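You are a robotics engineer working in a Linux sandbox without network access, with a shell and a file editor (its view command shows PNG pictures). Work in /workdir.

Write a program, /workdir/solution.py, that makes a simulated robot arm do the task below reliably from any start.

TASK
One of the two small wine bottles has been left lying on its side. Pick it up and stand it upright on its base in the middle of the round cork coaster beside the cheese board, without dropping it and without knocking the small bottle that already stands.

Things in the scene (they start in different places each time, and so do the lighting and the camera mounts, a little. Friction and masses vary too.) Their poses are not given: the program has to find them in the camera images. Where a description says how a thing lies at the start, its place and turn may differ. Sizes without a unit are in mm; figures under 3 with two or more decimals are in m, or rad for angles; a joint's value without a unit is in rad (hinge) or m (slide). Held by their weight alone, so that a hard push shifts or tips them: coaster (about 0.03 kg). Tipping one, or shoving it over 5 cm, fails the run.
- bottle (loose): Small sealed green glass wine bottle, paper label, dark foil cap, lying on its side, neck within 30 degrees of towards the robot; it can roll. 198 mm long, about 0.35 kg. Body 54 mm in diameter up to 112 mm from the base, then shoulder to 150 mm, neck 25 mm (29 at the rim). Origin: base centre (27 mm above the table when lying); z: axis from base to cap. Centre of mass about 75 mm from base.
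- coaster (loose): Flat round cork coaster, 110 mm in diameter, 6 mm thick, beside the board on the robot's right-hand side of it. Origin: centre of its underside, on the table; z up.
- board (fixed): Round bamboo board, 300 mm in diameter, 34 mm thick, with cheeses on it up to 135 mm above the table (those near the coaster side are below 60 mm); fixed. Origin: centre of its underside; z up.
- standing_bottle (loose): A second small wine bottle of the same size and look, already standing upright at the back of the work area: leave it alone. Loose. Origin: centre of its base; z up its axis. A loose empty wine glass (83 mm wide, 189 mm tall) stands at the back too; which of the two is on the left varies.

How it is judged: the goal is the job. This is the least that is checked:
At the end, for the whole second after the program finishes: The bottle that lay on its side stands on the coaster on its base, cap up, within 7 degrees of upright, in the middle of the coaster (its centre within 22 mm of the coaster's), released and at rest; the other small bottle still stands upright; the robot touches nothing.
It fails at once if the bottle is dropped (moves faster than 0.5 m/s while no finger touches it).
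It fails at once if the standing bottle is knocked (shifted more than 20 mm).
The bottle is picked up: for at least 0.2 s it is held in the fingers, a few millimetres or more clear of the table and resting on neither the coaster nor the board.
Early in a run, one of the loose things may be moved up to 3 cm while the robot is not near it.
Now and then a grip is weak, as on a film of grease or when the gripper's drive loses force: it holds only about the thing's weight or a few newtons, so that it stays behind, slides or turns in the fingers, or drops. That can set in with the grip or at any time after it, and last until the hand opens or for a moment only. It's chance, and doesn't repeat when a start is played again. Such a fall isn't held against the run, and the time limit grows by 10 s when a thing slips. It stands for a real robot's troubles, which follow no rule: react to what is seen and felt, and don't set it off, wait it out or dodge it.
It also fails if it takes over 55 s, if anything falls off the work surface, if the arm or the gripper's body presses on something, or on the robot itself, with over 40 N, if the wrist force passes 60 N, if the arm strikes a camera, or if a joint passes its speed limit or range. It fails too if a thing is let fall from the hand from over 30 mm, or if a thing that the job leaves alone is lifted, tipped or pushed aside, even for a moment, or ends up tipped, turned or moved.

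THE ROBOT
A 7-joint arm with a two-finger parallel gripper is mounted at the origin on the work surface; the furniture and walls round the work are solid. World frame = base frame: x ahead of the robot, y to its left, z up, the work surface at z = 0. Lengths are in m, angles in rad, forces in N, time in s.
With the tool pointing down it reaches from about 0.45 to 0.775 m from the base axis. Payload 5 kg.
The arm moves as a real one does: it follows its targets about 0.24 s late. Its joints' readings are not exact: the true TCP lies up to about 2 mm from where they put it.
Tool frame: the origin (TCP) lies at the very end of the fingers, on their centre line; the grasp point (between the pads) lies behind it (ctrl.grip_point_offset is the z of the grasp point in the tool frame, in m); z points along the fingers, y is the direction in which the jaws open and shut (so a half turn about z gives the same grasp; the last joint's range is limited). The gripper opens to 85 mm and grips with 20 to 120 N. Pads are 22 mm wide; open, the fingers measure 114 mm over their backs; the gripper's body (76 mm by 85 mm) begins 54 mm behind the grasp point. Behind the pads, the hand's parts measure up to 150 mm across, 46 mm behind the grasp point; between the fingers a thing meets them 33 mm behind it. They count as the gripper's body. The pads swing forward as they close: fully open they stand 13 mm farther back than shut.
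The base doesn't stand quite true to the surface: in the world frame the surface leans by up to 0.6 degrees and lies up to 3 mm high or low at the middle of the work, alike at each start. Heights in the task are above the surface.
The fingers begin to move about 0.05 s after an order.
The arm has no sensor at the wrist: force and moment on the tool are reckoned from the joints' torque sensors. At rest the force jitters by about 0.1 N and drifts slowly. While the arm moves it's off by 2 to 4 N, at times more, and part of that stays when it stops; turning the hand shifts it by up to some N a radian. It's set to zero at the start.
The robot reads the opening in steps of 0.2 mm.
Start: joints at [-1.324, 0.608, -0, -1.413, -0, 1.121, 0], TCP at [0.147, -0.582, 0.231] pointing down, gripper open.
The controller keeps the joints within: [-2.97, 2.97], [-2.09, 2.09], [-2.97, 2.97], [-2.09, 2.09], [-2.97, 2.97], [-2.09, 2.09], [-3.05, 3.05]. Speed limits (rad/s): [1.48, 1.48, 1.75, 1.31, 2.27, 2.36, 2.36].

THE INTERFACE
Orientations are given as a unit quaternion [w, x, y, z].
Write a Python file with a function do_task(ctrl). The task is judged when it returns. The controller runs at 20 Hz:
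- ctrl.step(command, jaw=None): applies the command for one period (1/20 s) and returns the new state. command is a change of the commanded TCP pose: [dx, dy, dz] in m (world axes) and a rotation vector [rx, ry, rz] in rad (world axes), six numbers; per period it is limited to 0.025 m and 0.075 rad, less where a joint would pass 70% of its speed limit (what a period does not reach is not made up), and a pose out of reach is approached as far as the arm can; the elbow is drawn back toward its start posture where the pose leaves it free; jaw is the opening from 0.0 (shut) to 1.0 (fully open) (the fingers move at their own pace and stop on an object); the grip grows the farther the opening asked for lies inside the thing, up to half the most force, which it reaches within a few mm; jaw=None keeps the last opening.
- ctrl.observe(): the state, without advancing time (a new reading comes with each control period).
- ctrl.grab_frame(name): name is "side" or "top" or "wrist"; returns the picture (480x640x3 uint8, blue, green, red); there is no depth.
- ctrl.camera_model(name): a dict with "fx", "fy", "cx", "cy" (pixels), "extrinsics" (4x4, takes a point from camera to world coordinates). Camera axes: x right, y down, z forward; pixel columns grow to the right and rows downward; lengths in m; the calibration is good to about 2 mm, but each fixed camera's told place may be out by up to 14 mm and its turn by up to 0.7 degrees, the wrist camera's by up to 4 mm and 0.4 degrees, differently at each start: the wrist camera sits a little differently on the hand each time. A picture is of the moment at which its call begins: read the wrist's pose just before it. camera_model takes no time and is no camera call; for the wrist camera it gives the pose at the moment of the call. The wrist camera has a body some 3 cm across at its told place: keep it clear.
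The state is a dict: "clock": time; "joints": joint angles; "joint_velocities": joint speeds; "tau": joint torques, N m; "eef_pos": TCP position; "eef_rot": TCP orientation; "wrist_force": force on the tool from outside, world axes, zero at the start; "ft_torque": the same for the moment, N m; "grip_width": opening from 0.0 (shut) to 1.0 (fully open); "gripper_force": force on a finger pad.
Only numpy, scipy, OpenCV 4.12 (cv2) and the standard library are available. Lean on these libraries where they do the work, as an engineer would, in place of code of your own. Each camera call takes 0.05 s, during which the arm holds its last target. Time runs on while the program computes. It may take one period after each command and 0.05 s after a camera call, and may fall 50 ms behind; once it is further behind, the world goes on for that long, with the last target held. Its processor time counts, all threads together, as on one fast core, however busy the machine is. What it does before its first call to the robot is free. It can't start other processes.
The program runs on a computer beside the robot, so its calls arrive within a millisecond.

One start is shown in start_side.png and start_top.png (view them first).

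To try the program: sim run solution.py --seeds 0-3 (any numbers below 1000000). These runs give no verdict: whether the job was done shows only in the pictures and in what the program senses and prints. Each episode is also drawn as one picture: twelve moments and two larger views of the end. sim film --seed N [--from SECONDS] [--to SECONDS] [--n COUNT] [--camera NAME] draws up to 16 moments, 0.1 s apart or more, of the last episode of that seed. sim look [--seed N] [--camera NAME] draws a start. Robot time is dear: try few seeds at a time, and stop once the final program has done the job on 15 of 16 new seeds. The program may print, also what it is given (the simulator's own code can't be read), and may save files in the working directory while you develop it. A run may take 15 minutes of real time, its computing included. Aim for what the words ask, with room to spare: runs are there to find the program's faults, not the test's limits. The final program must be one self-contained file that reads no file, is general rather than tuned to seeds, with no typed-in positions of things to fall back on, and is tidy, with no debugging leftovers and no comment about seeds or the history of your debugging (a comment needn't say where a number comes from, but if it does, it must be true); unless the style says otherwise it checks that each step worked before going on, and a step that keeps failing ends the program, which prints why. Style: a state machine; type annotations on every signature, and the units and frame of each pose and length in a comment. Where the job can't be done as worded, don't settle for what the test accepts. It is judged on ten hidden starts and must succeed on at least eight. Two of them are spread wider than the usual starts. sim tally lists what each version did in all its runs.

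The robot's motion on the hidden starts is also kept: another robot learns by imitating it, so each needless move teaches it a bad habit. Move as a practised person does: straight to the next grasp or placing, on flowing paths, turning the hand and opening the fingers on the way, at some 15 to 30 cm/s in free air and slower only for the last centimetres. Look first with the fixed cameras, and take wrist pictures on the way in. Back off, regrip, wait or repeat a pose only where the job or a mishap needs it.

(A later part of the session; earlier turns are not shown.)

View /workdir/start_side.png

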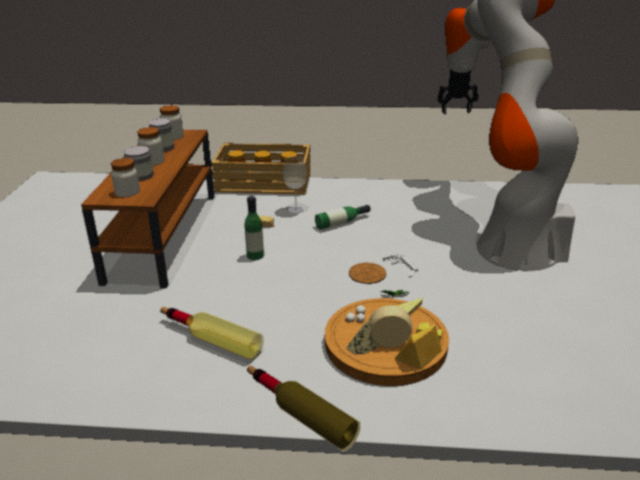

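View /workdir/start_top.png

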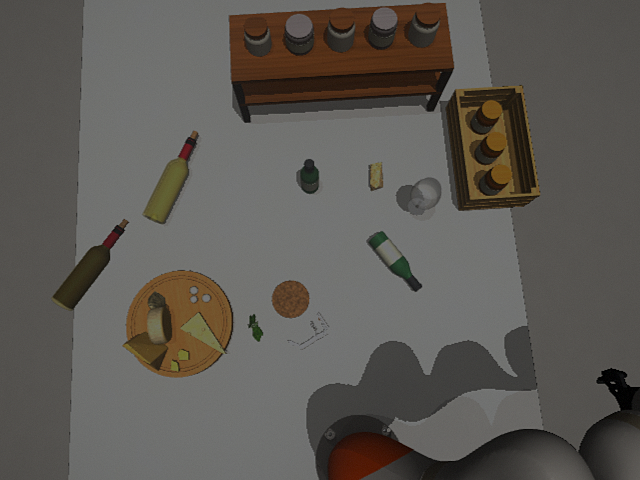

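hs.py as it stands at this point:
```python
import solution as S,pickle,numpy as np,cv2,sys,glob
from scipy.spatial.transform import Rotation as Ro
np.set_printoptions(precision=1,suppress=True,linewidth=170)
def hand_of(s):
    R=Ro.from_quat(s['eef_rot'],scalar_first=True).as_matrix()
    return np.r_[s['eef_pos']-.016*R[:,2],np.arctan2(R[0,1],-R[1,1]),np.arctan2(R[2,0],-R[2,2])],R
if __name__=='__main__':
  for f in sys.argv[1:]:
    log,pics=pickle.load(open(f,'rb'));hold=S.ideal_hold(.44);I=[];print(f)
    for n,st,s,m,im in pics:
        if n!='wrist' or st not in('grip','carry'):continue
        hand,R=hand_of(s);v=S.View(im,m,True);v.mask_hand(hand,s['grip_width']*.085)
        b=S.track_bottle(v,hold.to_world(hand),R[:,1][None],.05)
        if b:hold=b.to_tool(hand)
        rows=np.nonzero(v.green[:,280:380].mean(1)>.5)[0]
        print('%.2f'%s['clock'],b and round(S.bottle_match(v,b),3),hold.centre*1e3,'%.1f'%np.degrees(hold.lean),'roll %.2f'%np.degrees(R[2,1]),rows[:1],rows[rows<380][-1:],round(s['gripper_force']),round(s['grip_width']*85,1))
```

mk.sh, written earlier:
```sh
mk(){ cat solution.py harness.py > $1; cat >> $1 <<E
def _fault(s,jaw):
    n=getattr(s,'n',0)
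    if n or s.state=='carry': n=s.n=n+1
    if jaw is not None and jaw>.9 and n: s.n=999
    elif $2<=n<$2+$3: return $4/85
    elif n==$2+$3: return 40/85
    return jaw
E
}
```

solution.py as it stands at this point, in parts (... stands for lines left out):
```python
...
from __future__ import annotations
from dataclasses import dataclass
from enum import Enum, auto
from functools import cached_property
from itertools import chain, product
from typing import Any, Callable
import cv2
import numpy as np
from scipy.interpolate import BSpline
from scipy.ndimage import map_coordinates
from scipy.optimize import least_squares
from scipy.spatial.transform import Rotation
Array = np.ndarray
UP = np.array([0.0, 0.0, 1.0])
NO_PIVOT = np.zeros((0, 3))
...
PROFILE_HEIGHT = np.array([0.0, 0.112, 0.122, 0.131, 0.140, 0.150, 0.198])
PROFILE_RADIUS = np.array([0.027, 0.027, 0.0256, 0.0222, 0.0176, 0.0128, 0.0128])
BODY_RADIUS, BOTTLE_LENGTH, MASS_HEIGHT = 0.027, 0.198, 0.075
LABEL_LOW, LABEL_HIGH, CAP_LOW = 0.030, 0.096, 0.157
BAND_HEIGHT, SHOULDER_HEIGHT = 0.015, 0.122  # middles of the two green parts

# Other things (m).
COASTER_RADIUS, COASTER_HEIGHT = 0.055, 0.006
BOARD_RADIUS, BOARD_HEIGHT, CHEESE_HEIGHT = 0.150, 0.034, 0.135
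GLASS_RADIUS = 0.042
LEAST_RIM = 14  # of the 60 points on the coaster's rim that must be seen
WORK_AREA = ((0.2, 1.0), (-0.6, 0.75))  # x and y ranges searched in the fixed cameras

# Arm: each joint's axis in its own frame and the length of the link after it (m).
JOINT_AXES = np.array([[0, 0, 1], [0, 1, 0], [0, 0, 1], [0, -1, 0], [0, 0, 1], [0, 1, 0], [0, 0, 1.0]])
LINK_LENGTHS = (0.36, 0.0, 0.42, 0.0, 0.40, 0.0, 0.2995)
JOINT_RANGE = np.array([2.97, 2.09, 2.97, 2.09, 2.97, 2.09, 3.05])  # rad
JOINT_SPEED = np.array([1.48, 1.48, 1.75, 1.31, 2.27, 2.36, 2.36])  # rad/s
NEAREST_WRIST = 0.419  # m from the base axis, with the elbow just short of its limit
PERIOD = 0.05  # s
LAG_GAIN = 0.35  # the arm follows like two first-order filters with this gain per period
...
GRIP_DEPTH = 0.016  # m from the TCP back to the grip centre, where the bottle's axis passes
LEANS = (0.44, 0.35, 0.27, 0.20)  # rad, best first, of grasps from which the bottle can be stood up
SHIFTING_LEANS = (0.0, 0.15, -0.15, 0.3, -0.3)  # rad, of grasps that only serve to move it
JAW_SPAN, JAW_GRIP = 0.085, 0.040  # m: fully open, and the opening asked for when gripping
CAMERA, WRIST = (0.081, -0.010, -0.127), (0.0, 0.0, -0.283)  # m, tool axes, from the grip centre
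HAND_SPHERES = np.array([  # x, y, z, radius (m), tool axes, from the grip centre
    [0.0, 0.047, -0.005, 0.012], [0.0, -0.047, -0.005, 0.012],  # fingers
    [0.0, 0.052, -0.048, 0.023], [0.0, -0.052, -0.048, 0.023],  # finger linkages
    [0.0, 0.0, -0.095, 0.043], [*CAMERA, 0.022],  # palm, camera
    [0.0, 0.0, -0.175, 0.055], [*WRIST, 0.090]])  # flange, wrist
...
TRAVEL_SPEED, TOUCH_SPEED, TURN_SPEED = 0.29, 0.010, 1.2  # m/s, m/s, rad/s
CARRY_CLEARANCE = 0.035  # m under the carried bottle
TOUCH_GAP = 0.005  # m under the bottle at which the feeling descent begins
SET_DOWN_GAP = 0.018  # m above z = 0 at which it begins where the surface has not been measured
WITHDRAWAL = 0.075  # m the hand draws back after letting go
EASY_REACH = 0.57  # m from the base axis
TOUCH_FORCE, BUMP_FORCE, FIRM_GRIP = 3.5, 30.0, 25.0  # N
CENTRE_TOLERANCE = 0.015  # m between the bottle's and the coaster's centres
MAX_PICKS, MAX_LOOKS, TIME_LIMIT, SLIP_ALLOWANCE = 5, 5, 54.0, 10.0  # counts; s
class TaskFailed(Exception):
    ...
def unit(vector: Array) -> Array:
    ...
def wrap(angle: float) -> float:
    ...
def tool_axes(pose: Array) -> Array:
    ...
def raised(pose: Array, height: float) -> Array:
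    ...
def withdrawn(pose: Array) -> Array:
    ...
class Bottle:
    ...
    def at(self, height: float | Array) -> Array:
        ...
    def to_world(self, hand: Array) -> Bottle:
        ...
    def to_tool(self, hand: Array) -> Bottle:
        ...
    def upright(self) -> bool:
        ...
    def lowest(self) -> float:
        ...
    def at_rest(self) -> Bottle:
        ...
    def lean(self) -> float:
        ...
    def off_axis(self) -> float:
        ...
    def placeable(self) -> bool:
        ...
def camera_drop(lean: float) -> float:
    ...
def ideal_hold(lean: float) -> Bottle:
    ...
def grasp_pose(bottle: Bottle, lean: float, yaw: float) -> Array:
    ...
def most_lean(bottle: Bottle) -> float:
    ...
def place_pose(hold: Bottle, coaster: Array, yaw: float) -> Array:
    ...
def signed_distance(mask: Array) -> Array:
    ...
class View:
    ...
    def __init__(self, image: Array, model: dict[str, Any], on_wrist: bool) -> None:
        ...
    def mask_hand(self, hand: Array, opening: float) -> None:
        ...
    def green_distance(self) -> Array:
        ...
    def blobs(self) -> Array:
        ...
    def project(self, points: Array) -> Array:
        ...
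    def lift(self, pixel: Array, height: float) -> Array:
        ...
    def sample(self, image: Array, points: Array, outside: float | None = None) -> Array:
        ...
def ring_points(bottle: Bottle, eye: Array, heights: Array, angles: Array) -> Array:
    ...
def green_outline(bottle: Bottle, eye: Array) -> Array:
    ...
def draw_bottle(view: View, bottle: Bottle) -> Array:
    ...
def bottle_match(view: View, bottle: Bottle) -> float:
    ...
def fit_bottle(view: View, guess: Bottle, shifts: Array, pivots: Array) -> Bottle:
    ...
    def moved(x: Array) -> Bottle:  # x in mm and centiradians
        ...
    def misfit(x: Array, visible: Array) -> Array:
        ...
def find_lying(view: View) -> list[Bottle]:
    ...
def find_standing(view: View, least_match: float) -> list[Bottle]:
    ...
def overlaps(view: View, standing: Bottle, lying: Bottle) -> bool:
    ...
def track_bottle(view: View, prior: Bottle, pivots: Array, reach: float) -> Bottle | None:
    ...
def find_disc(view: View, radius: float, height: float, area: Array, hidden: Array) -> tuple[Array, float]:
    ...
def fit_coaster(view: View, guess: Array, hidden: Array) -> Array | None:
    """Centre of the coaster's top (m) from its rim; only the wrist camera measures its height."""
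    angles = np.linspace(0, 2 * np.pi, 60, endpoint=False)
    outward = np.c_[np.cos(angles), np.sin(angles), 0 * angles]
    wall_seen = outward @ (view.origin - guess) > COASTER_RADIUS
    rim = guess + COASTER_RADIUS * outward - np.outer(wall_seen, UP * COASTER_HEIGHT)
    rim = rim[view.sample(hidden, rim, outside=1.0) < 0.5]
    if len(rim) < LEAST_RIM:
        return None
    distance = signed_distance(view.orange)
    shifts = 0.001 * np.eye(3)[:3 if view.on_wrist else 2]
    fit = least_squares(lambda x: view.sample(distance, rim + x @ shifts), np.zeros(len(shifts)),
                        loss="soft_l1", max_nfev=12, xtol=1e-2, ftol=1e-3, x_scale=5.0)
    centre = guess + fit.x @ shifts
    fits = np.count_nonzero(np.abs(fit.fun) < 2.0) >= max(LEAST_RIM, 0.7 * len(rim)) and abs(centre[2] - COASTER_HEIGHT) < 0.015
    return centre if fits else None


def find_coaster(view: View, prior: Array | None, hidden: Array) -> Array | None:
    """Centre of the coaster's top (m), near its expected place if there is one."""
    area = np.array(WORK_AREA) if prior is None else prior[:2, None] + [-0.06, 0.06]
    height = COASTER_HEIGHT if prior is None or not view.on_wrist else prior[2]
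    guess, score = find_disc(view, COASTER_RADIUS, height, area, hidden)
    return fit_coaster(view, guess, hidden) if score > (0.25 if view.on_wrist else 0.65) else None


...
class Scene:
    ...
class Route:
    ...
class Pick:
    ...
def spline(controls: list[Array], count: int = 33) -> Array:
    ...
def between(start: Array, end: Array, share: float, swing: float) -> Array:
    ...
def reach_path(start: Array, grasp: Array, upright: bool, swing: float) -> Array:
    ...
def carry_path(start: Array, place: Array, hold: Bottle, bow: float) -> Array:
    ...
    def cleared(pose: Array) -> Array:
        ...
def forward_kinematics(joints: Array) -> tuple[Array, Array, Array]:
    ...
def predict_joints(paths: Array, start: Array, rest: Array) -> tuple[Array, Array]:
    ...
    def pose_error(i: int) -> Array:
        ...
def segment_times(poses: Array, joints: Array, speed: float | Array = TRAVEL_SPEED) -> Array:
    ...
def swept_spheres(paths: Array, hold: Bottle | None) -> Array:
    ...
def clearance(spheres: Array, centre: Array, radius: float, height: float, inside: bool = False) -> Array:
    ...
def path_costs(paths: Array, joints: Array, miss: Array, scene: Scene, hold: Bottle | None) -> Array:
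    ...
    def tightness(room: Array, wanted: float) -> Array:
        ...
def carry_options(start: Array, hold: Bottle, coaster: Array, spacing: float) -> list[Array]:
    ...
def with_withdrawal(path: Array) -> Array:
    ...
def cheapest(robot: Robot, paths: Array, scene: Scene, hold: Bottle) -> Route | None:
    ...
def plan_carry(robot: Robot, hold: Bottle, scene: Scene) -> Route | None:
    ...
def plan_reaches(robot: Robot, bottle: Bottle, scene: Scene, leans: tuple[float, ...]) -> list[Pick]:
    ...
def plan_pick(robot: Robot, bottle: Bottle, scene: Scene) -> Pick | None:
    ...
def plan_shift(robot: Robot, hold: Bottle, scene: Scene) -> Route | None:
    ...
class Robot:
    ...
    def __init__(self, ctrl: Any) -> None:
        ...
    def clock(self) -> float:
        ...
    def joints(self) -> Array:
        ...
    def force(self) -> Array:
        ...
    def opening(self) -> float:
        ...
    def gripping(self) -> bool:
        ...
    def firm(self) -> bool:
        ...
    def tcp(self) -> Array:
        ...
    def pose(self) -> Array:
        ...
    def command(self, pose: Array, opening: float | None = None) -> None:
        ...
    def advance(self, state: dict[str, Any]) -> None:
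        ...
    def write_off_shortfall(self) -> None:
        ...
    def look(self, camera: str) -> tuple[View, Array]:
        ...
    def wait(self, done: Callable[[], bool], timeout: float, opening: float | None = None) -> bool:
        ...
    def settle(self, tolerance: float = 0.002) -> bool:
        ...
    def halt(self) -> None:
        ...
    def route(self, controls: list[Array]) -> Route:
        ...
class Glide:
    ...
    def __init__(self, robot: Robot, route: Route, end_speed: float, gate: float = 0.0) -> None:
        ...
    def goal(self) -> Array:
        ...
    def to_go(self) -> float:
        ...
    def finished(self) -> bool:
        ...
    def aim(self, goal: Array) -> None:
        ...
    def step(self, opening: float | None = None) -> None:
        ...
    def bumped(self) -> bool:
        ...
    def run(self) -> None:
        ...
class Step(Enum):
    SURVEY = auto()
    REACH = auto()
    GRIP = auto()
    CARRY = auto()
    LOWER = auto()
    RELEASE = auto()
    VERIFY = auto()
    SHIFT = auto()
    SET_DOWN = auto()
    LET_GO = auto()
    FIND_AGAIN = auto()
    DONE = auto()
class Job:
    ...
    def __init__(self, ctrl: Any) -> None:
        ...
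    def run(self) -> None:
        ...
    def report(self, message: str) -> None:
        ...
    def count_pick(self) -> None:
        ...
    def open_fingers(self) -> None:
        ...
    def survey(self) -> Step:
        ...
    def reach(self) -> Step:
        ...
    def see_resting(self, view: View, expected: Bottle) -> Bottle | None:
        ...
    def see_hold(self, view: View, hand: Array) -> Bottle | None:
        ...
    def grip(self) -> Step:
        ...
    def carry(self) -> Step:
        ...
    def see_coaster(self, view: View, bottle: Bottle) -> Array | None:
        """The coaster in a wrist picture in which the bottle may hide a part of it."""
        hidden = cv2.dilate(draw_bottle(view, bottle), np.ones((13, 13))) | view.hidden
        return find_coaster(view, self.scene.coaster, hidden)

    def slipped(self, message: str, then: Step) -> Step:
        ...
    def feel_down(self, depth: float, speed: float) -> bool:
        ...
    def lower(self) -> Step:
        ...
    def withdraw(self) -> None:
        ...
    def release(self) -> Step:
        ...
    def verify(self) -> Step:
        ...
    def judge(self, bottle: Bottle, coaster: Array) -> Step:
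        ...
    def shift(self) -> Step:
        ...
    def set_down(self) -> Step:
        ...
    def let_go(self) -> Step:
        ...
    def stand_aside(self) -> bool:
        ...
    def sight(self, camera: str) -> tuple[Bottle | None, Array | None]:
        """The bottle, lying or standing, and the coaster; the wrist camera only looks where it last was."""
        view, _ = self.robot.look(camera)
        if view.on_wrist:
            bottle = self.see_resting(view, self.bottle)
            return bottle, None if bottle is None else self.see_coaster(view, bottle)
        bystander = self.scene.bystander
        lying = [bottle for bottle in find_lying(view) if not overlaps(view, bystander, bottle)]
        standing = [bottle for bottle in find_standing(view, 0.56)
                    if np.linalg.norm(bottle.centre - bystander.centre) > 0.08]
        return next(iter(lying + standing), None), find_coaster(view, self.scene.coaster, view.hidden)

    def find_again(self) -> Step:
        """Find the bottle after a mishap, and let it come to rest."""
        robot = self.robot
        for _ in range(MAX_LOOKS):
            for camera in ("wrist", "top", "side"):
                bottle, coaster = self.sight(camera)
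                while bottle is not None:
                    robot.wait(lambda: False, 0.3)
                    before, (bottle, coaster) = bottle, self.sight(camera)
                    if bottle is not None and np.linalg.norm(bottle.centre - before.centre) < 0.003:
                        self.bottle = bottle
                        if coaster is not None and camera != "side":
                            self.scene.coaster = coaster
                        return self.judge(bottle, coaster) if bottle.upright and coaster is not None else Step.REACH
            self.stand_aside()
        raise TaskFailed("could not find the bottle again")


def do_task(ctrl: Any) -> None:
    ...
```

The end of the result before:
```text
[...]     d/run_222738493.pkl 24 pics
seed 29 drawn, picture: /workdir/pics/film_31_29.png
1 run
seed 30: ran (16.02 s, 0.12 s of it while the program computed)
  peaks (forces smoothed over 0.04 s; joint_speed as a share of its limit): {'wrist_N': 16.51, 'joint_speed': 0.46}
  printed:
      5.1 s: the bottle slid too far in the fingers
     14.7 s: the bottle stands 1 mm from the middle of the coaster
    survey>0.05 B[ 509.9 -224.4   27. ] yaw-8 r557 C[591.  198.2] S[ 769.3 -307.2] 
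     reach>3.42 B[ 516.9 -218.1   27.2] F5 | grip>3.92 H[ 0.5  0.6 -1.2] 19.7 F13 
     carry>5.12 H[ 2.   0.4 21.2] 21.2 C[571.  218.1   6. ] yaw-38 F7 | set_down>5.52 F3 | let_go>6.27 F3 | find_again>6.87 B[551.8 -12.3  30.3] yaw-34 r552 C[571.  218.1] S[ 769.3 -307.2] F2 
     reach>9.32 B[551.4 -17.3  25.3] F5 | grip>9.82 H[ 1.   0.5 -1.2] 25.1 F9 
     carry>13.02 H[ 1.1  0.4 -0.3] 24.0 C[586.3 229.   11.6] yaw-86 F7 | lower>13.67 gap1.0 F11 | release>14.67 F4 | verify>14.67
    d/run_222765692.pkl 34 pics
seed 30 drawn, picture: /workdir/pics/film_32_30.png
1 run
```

```bash
cd /workdir; python3 - <<'E'
from hs import *
log,pics=pickle.load(open('d/run_222738493.pkl','rb'));I=[]
for n,st,s,m,im in pics[-4:]:
    hand,R=hand_of(s);v=S.View(im,m,True);v.mask_hand(hand,s['grip_width']*.085)
    b=S.track_bottle(v,S.Bottle(np.array([.532,.094,.089]),S.UP),S.NO_PIVOT,.07);C=np.array([.5332,.0936,.0137])
    hid=cv2.dilate(S.draw_bottle(v,b),np.ones((13,13)))|v.hidden
    print(st,b.centre*1e3,S.bottle_match(v,b),S.find_disc(v,.055,C[2],C[:2,None]+[-.06,.06],hid),S.find_coaster(v,C,hid));I.append(im)
cv2.imwrite('m.png',np.hstack(I[::3]))
E
```

View /workdir/m.png

```text
verify [530.7  94.8  89.5] 0.9522025267809963 (array([0.5, 0.1, 0. ]), 0.23763902485370636) None
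verify [530.7  94.9  89.5] 0.9508863702412089 (array([0.5, 0.1, 0. ]), 0.2477255016565323) None
find_again [530.7  95.   89.5] 0.9508588717548312 (array([0.5, 0.1, 0. ]), 0.2475564181804657) None
find_again [530.7  95.1  89.5] 0.9494675606389272 (array([0.5, 0.1, 0. ]), 0.25722989439964294) [0.5 0.1 0. ]
```

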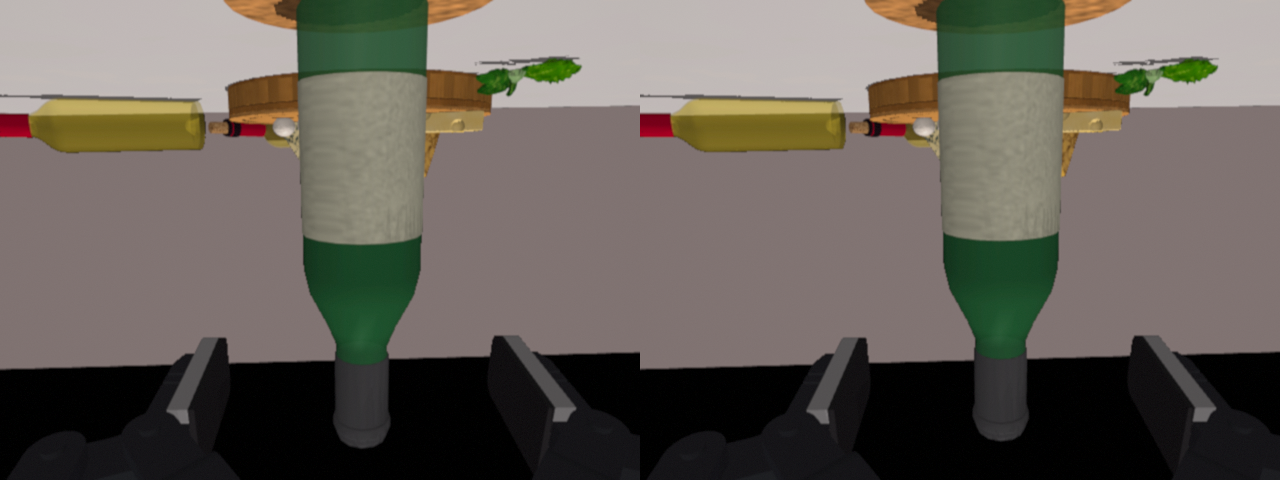

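```bash
cd /workdir; python3 - <<'E'
s=open('solution.py').read()
def rep(a,b,n=1):
    global s
    assert s.count(a)==n,(s.count(a),a)
    s=s.replace(a,b)
rep('''    fits = np.count_nonzero(np.abs(fit.fun) < 2.0) >= max(LEAST_RIM, 0.7 * len(rim)) and abs(centre[2] - COASTER_HEIGHT) < 0.015
    return centre if fits else None''','''    fits = np.count_nonzero(np.abs(fit.fun) < 2.0) >= max(LEAST_RIM, 0.7 * len(rim))
    return centre if fits and abs(centre[2] - COASTER_HEIGHT) < 0.015 else None''')
rep("score > (0.25 if view.on_wrist else 0.65)","score > (0.22 if view.on_wrist else 0.55)")
rep('''        """The coaster in a wrist picture in which the bottle may hide a part of it."""
        hidden = cv2.dilate(draw_bottle(view, bottle), np.ones((13, 13))) | view.hidden
''','''        """The coaster in a picture in which the bottle may hide a part of it."""
        margin = 13 if view.on_wrist else 3
        hidden = cv2.dilate(draw_bottle(view, bottle), np.ones((margin, margin))) | view.hidden
''')
a=s.index("        if view.on_wrist:\n            bottle = self.see_resting");b=s.index("    def find_again")
s=s[:a]+'''        if view.on_wrist:
            bottle = self.see_resting(view, self.bottle)
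        else:
            bystander = self.scene.bystander
            lying = [bottle for bottle in find_lying(view) if not overlaps(view, bystander, bottle)]
            standing = [bottle for bottle in find_standing(view, 0.56)
                        if np.linalg.norm(bottle.centre - bystander.centre) > 0.08]
            bottle = next(iter(lying + standing), None)
        coaster = None if bottle is None else self.see_coaster(view, bottle)
        if coaster is None and bottle is not None and bottle.upright and camera != "side":
            if np.linalg.norm((bottle.centre - self.scene.coaster)[:2]) < COASTER_RADIUS:
                return None, None  # it may be in place already: another camera has to show both
        return bottle, coaster

'''+s[b:]
rep("LEAST_RIM = 14  # of the 60 points on the coaster's rim that must be seen","LEAST_RIM = 14  # how many of the 60 points on the coaster's rim must be seen")
open('solution.py','w').write(s)
E
python3 - <<'E'
import solution as S,pickle,numpy as np,types
log,pics=pickle.load(open('d/p2.pkl','rb'))
for n,t,s,m,im in pics:
    if t=='end' and n!='wrist':
        v=S.View(im,m,False)
        if n=='side':v.origin=v.origin+[.016,-.031,0]
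        j=S.Job.__new__(S.Job);j.robot=types.SimpleNamespace(look=lambda c:(v,None));j.scene=S.Scene(np.array([.622,.217,.012]),None,S.Bottle(np.array([.784,-.252,.075]),S.UP));print(n,j.sight(n))
E
sim run solution.py --seeds 100-107 | grep -v -e drawn -e printed
```

```text
top (Bottle(centre=array([0.64173232, 0.20563159, 0.075     ]), axis=array([0., 0., 1.])), array([0.63162523, 0.21331773, 0.006     ]))
side (Bottle(centre=array([0.63884878, 0.19570412, 0.075     ]), axis=array([0., 0., 1.])), array([0.63164633, 0.21081816, 0.006     ]))
seed 100: ran (10.81 s, 0.11 s of it while the program computed)
  peaks (forces smoothed over 0.04 s; joint_speed as a share of its limit): {'wrist_N': 17.8, 'joint_speed': 0.51}
      9.5 s: the bottle stands 3 mm from the middle of the coaster
seed 101: ran (11.93 s, 0.13 s of it while the program computed)
  peaks (forces smoothed over 0.04 s; joint_speed as a share of its limit): {'wrist_N': 14.23, 'joint_speed': 0.5}
     10.6 s: the bottle stands 1 mm from the middle of the coaster
seed 102: ran (11.87 s, 0.12 s of it while the program computed)
  peaks (forces smoothed over 0.04 s; joint_speed as a share of its limit): {'wrist_N': 13.0, 'joint_speed': 0.46}
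     10.5 s: the bottle stands 1 mm from the middle of the coaster
seed 103: ran (10.87 s, 0.07 s of it while the program computed)
  peaks (forces smoothed over 0.04 s; joint_speed as a share of its limit): {'wrist_N': 15.45, 'joint_speed': 0.41}
      9.5 s: the bottle stands 5 mm from the middle of the coaster
seed 104: ran (10.66 s, 0.11 s of it while the program computed)
  peaks (forces smoothed over 0.04 s; joint_speed as a share of its limit): {'wrist_N': 10.96, 'joint_speed': 0.45}
      9.3 s: the bottle stands 1 mm from the middle of the coaster
seed 105: ran (11.78 s, 0.13 s of it while the program computed)
  peaks (forces smoothed over 0.04 s; joint_speed as a share of its limit): {'wrist_N': 16.06, 'joint_speed': 0.45}
     10.4 s: the bottle stands 2 mm from the middle of the coaster
seed 106: ran (11.17 s, 0.12 s of it while the program computed)
  peaks (forces smoothed over 0.04 s; joint_speed as a share of its limit): {'wrist_N': 16.63, 'joint_speed': 0.48}
      9.8 s: the bottle stands 1 mm from the middle of the coaster
seed 107: ran (10.83 s, 0.13 s of it while the program computed)
  peaks (forces smoothed over 0.04 s; joint_speed as a share of its limit): {'wrist_N': 14.9, 'joint_speed': 0.47}
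      9.5 s: the bottle stands 2 mm from the middle of the coaster
8 run
```

```bash
cd /workdir; sim run solution.py --seeds 108-115 | grep -v -e drawn -e printed; python3 - <<'E'
import cv2,glob,numpy as np
I=[]
for s in range(100,116):
    im=cv2.imread(glob.glob(f'pics/film_*_{s}.png')[0]);t=im[675+70:675+340,600+150:600+500];w=cv2.resize(im[675:,170:470],(150,270));i=np.hstack([t,w]);cv2.putText(i,str(s),(5,20),0,.7,(0,0,255),2);I.append(i)
cv2.imwrite('m.png',np.vstack([np.hstack(I[i:i+4]) for i in range(0,16,4)]))
E
```

View /workdir/m.png

```text
seed 108: ran (10.77 s, 0.12 s of it while the program computed)
  peaks (forces smoothed over 0.04 s; joint_speed as a share of its limit): {'wrist_N': 19.19, 'joint_speed': 0.45}
      9.4 s: the bottle stands 2 mm from the middle of the coaster
seed 109: ran (10.62 s, 0.12 s of it while the program computed)
  peaks (forces smoothed over 0.04 s; joint_speed as a share of its limit): {'wrist_N': 12.13, 'joint_speed': 0.5}
      9.3 s: the bottle stands 2 mm from the middle of the coaster
seed 110: ran (10.52 s, 0.07 s of it while the program computed)
  peaks (forces smoothed over 0.04 s; joint_speed as a share of its limit): {'wrist_N': 19.23, 'joint_speed': 0.44}
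      9.2 s: the bottle stands 1 mm from the middle of the coaster
seed 111: ran (10.77 s, 0.12 s of it while the program computed)
  peaks (forces smoothed over 0.04 s; joint_speed as a share of its limit): {'wrist_N': 17.03, 'joint_speed': 0.41}
      9.4 s: the bottle stands 2 mm from the middle of the coaster
seed 112: ran (10.94 s, 0.09 s of it while the program computed)
  peaks (forces smoothed over 0.04 s; joint_speed as a share of its limit): {'wrist_N': 13.31, 'joint_speed': 0.49}
      9.6 s: the bottle stands 2 mm from the middle of the coaster
seed 113: ran (11.22 s, 0.12 s of it while the program computed)
  peaks (forces smoothed over 0.04 s; joint_speed as a share of its limit): {'wrist_N': 11.65, 'joint_speed': 0.46}
      9.9 s: the bottle stands 2 mm from the middle of the coaster
seed 114: ran (10.73 s, 0.13 s of it while the program computed)
  peaks (forces smoothed over 0.04 s; joint_speed as a share of its limit): {'wrist_N': 10.51, 'joint_speed': 0.48}
      9.4 s: the bottle stands 2 mm from the middle of the coaster
seed 115: ran (11.06 s, 0.11 s of it while the program computed)
  peaks (forces smoothed over 0.04 s; joint_speed as a share of its limit): {'wrist_N': 14.01, 'joint_speed': 0.44}
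      9.7 s: the bottle stands 2 mm from the middle of the coaster
8 run
```

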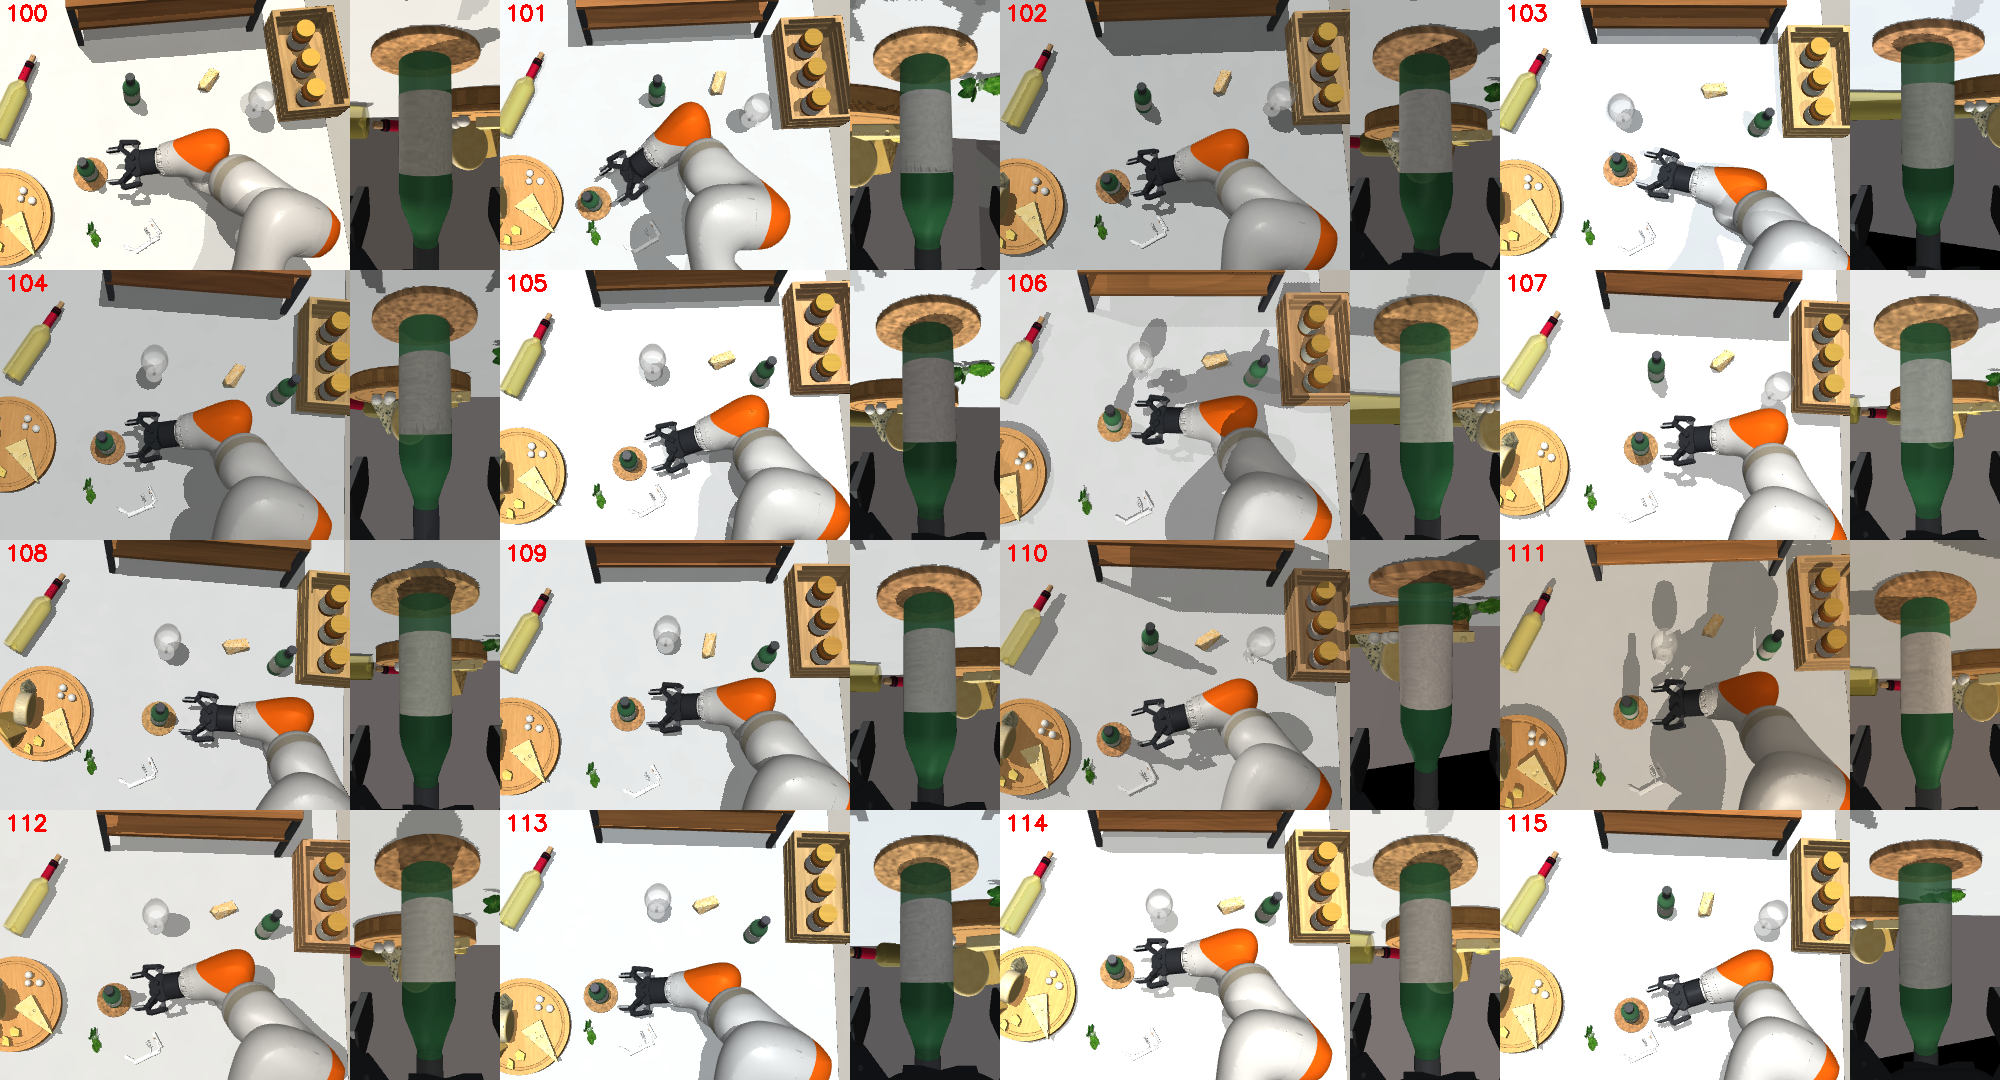

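```bash
cd /workdir; python3 - <<'E'
import ast,re
s=open('solution.py').read();t=ast.parse(s)
print('unannotated',[f.name for f in ast.walk(t) if isinstance(f,ast.FunctionDef) and (f.returns is None or any(a.annotation is None and a.arg!='self' for a in f.args.args))])
names=[n.name for n in ast.walk(t) if isinstance(n,(ast.FunctionDef,ast.ClassDef))]+re.findall(r'\b[A-Z][A-Z_]{3,}\b',s)
print('unused',{n for n in names if len(re.findall(r'\b'+n+r'\b',s))<2}, 'seed' in s, 'open(' in s)
E
sim tally; mkdir -p scratch; mv f?.py dev.py harness.py probe*.py an*.py cal.py cs.py hs.py lg.py tp.py tv.py kin.py feas.py mk.sh m*.png pre.png touch.png scratch/; rm -rf d __pycache__; ls
```

```text
unannotated []
unused {'TM_CCORR', 'do_task', 'CC_STAT_AREA'} False False
versions 1-8: 14 runs
version 9, f3.py: 1 runs, on seeds 5; peak wrist force 10 N, highest fall 16 mm, largest shift of a thing to be left alone 0 mm
version 10, f1.py: 1 runs, on seeds 16; peak wrist force 20 N, highest fall 0 mm, largest shift of a thing to be left alone 0 mm
version 11, f2.py: 2 runs, on seeds 17-18; peak wrist force 18 N, highest fall 19 mm, largest shift of a thing to be left alone 0 mm
version 12, dev.py: 6 runs, on seeds 19-24; peak wrist force 19 N, highest fall 0 mm, largest shift of a thing to be left alone 0 mm
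version 13, dev.py: 2 runs, on seeds 11,19; peak wrist force 16 N, highest fall 0 mm, largest shift of a thing to be left alone 0 mm
version 14, f1.py: 1 runs, on seeds 25; peak wrist force 16 N, highest fall 0 mm, largest shift of a thing to be left alone 0 mm
version 15, f2.py: 1 runs, on seeds 26; peak wrist force 18 N, highest fall 0 mm, largest shift of a thing to be left alone 0 mm
version 16, f3.py: 1 runs, on seeds 27; peak wrist force 16 N, highest fall 0 mm, largest shift of a thing to be left alone 0 mm
version 17, f4.py: 1 runs, on seeds 28; peak wrist force 18 N, highest fall 8 mm, largest shift of a thing to be left alone 0 mm
version 18, f1.py: 1 runs, on seeds 29; peak wrist force 16 N, highest fall 12 mm, largest shift of a thing to be left alone 0 mm
version 19, f2.py: 1 runs, on seeds 30; peak wrist force 16 N, highest fall 24 mm, largest shift of a thing to be left alone 0 mm
version 20, solution.py as it stands: 16 runs, on seeds 100-115; peak wrist force 19 N, highest fall 0 mm, largest shift of a thing to be left alone 0 mm
pics
scratch
solution.py
start_side.png
start_top.png
```

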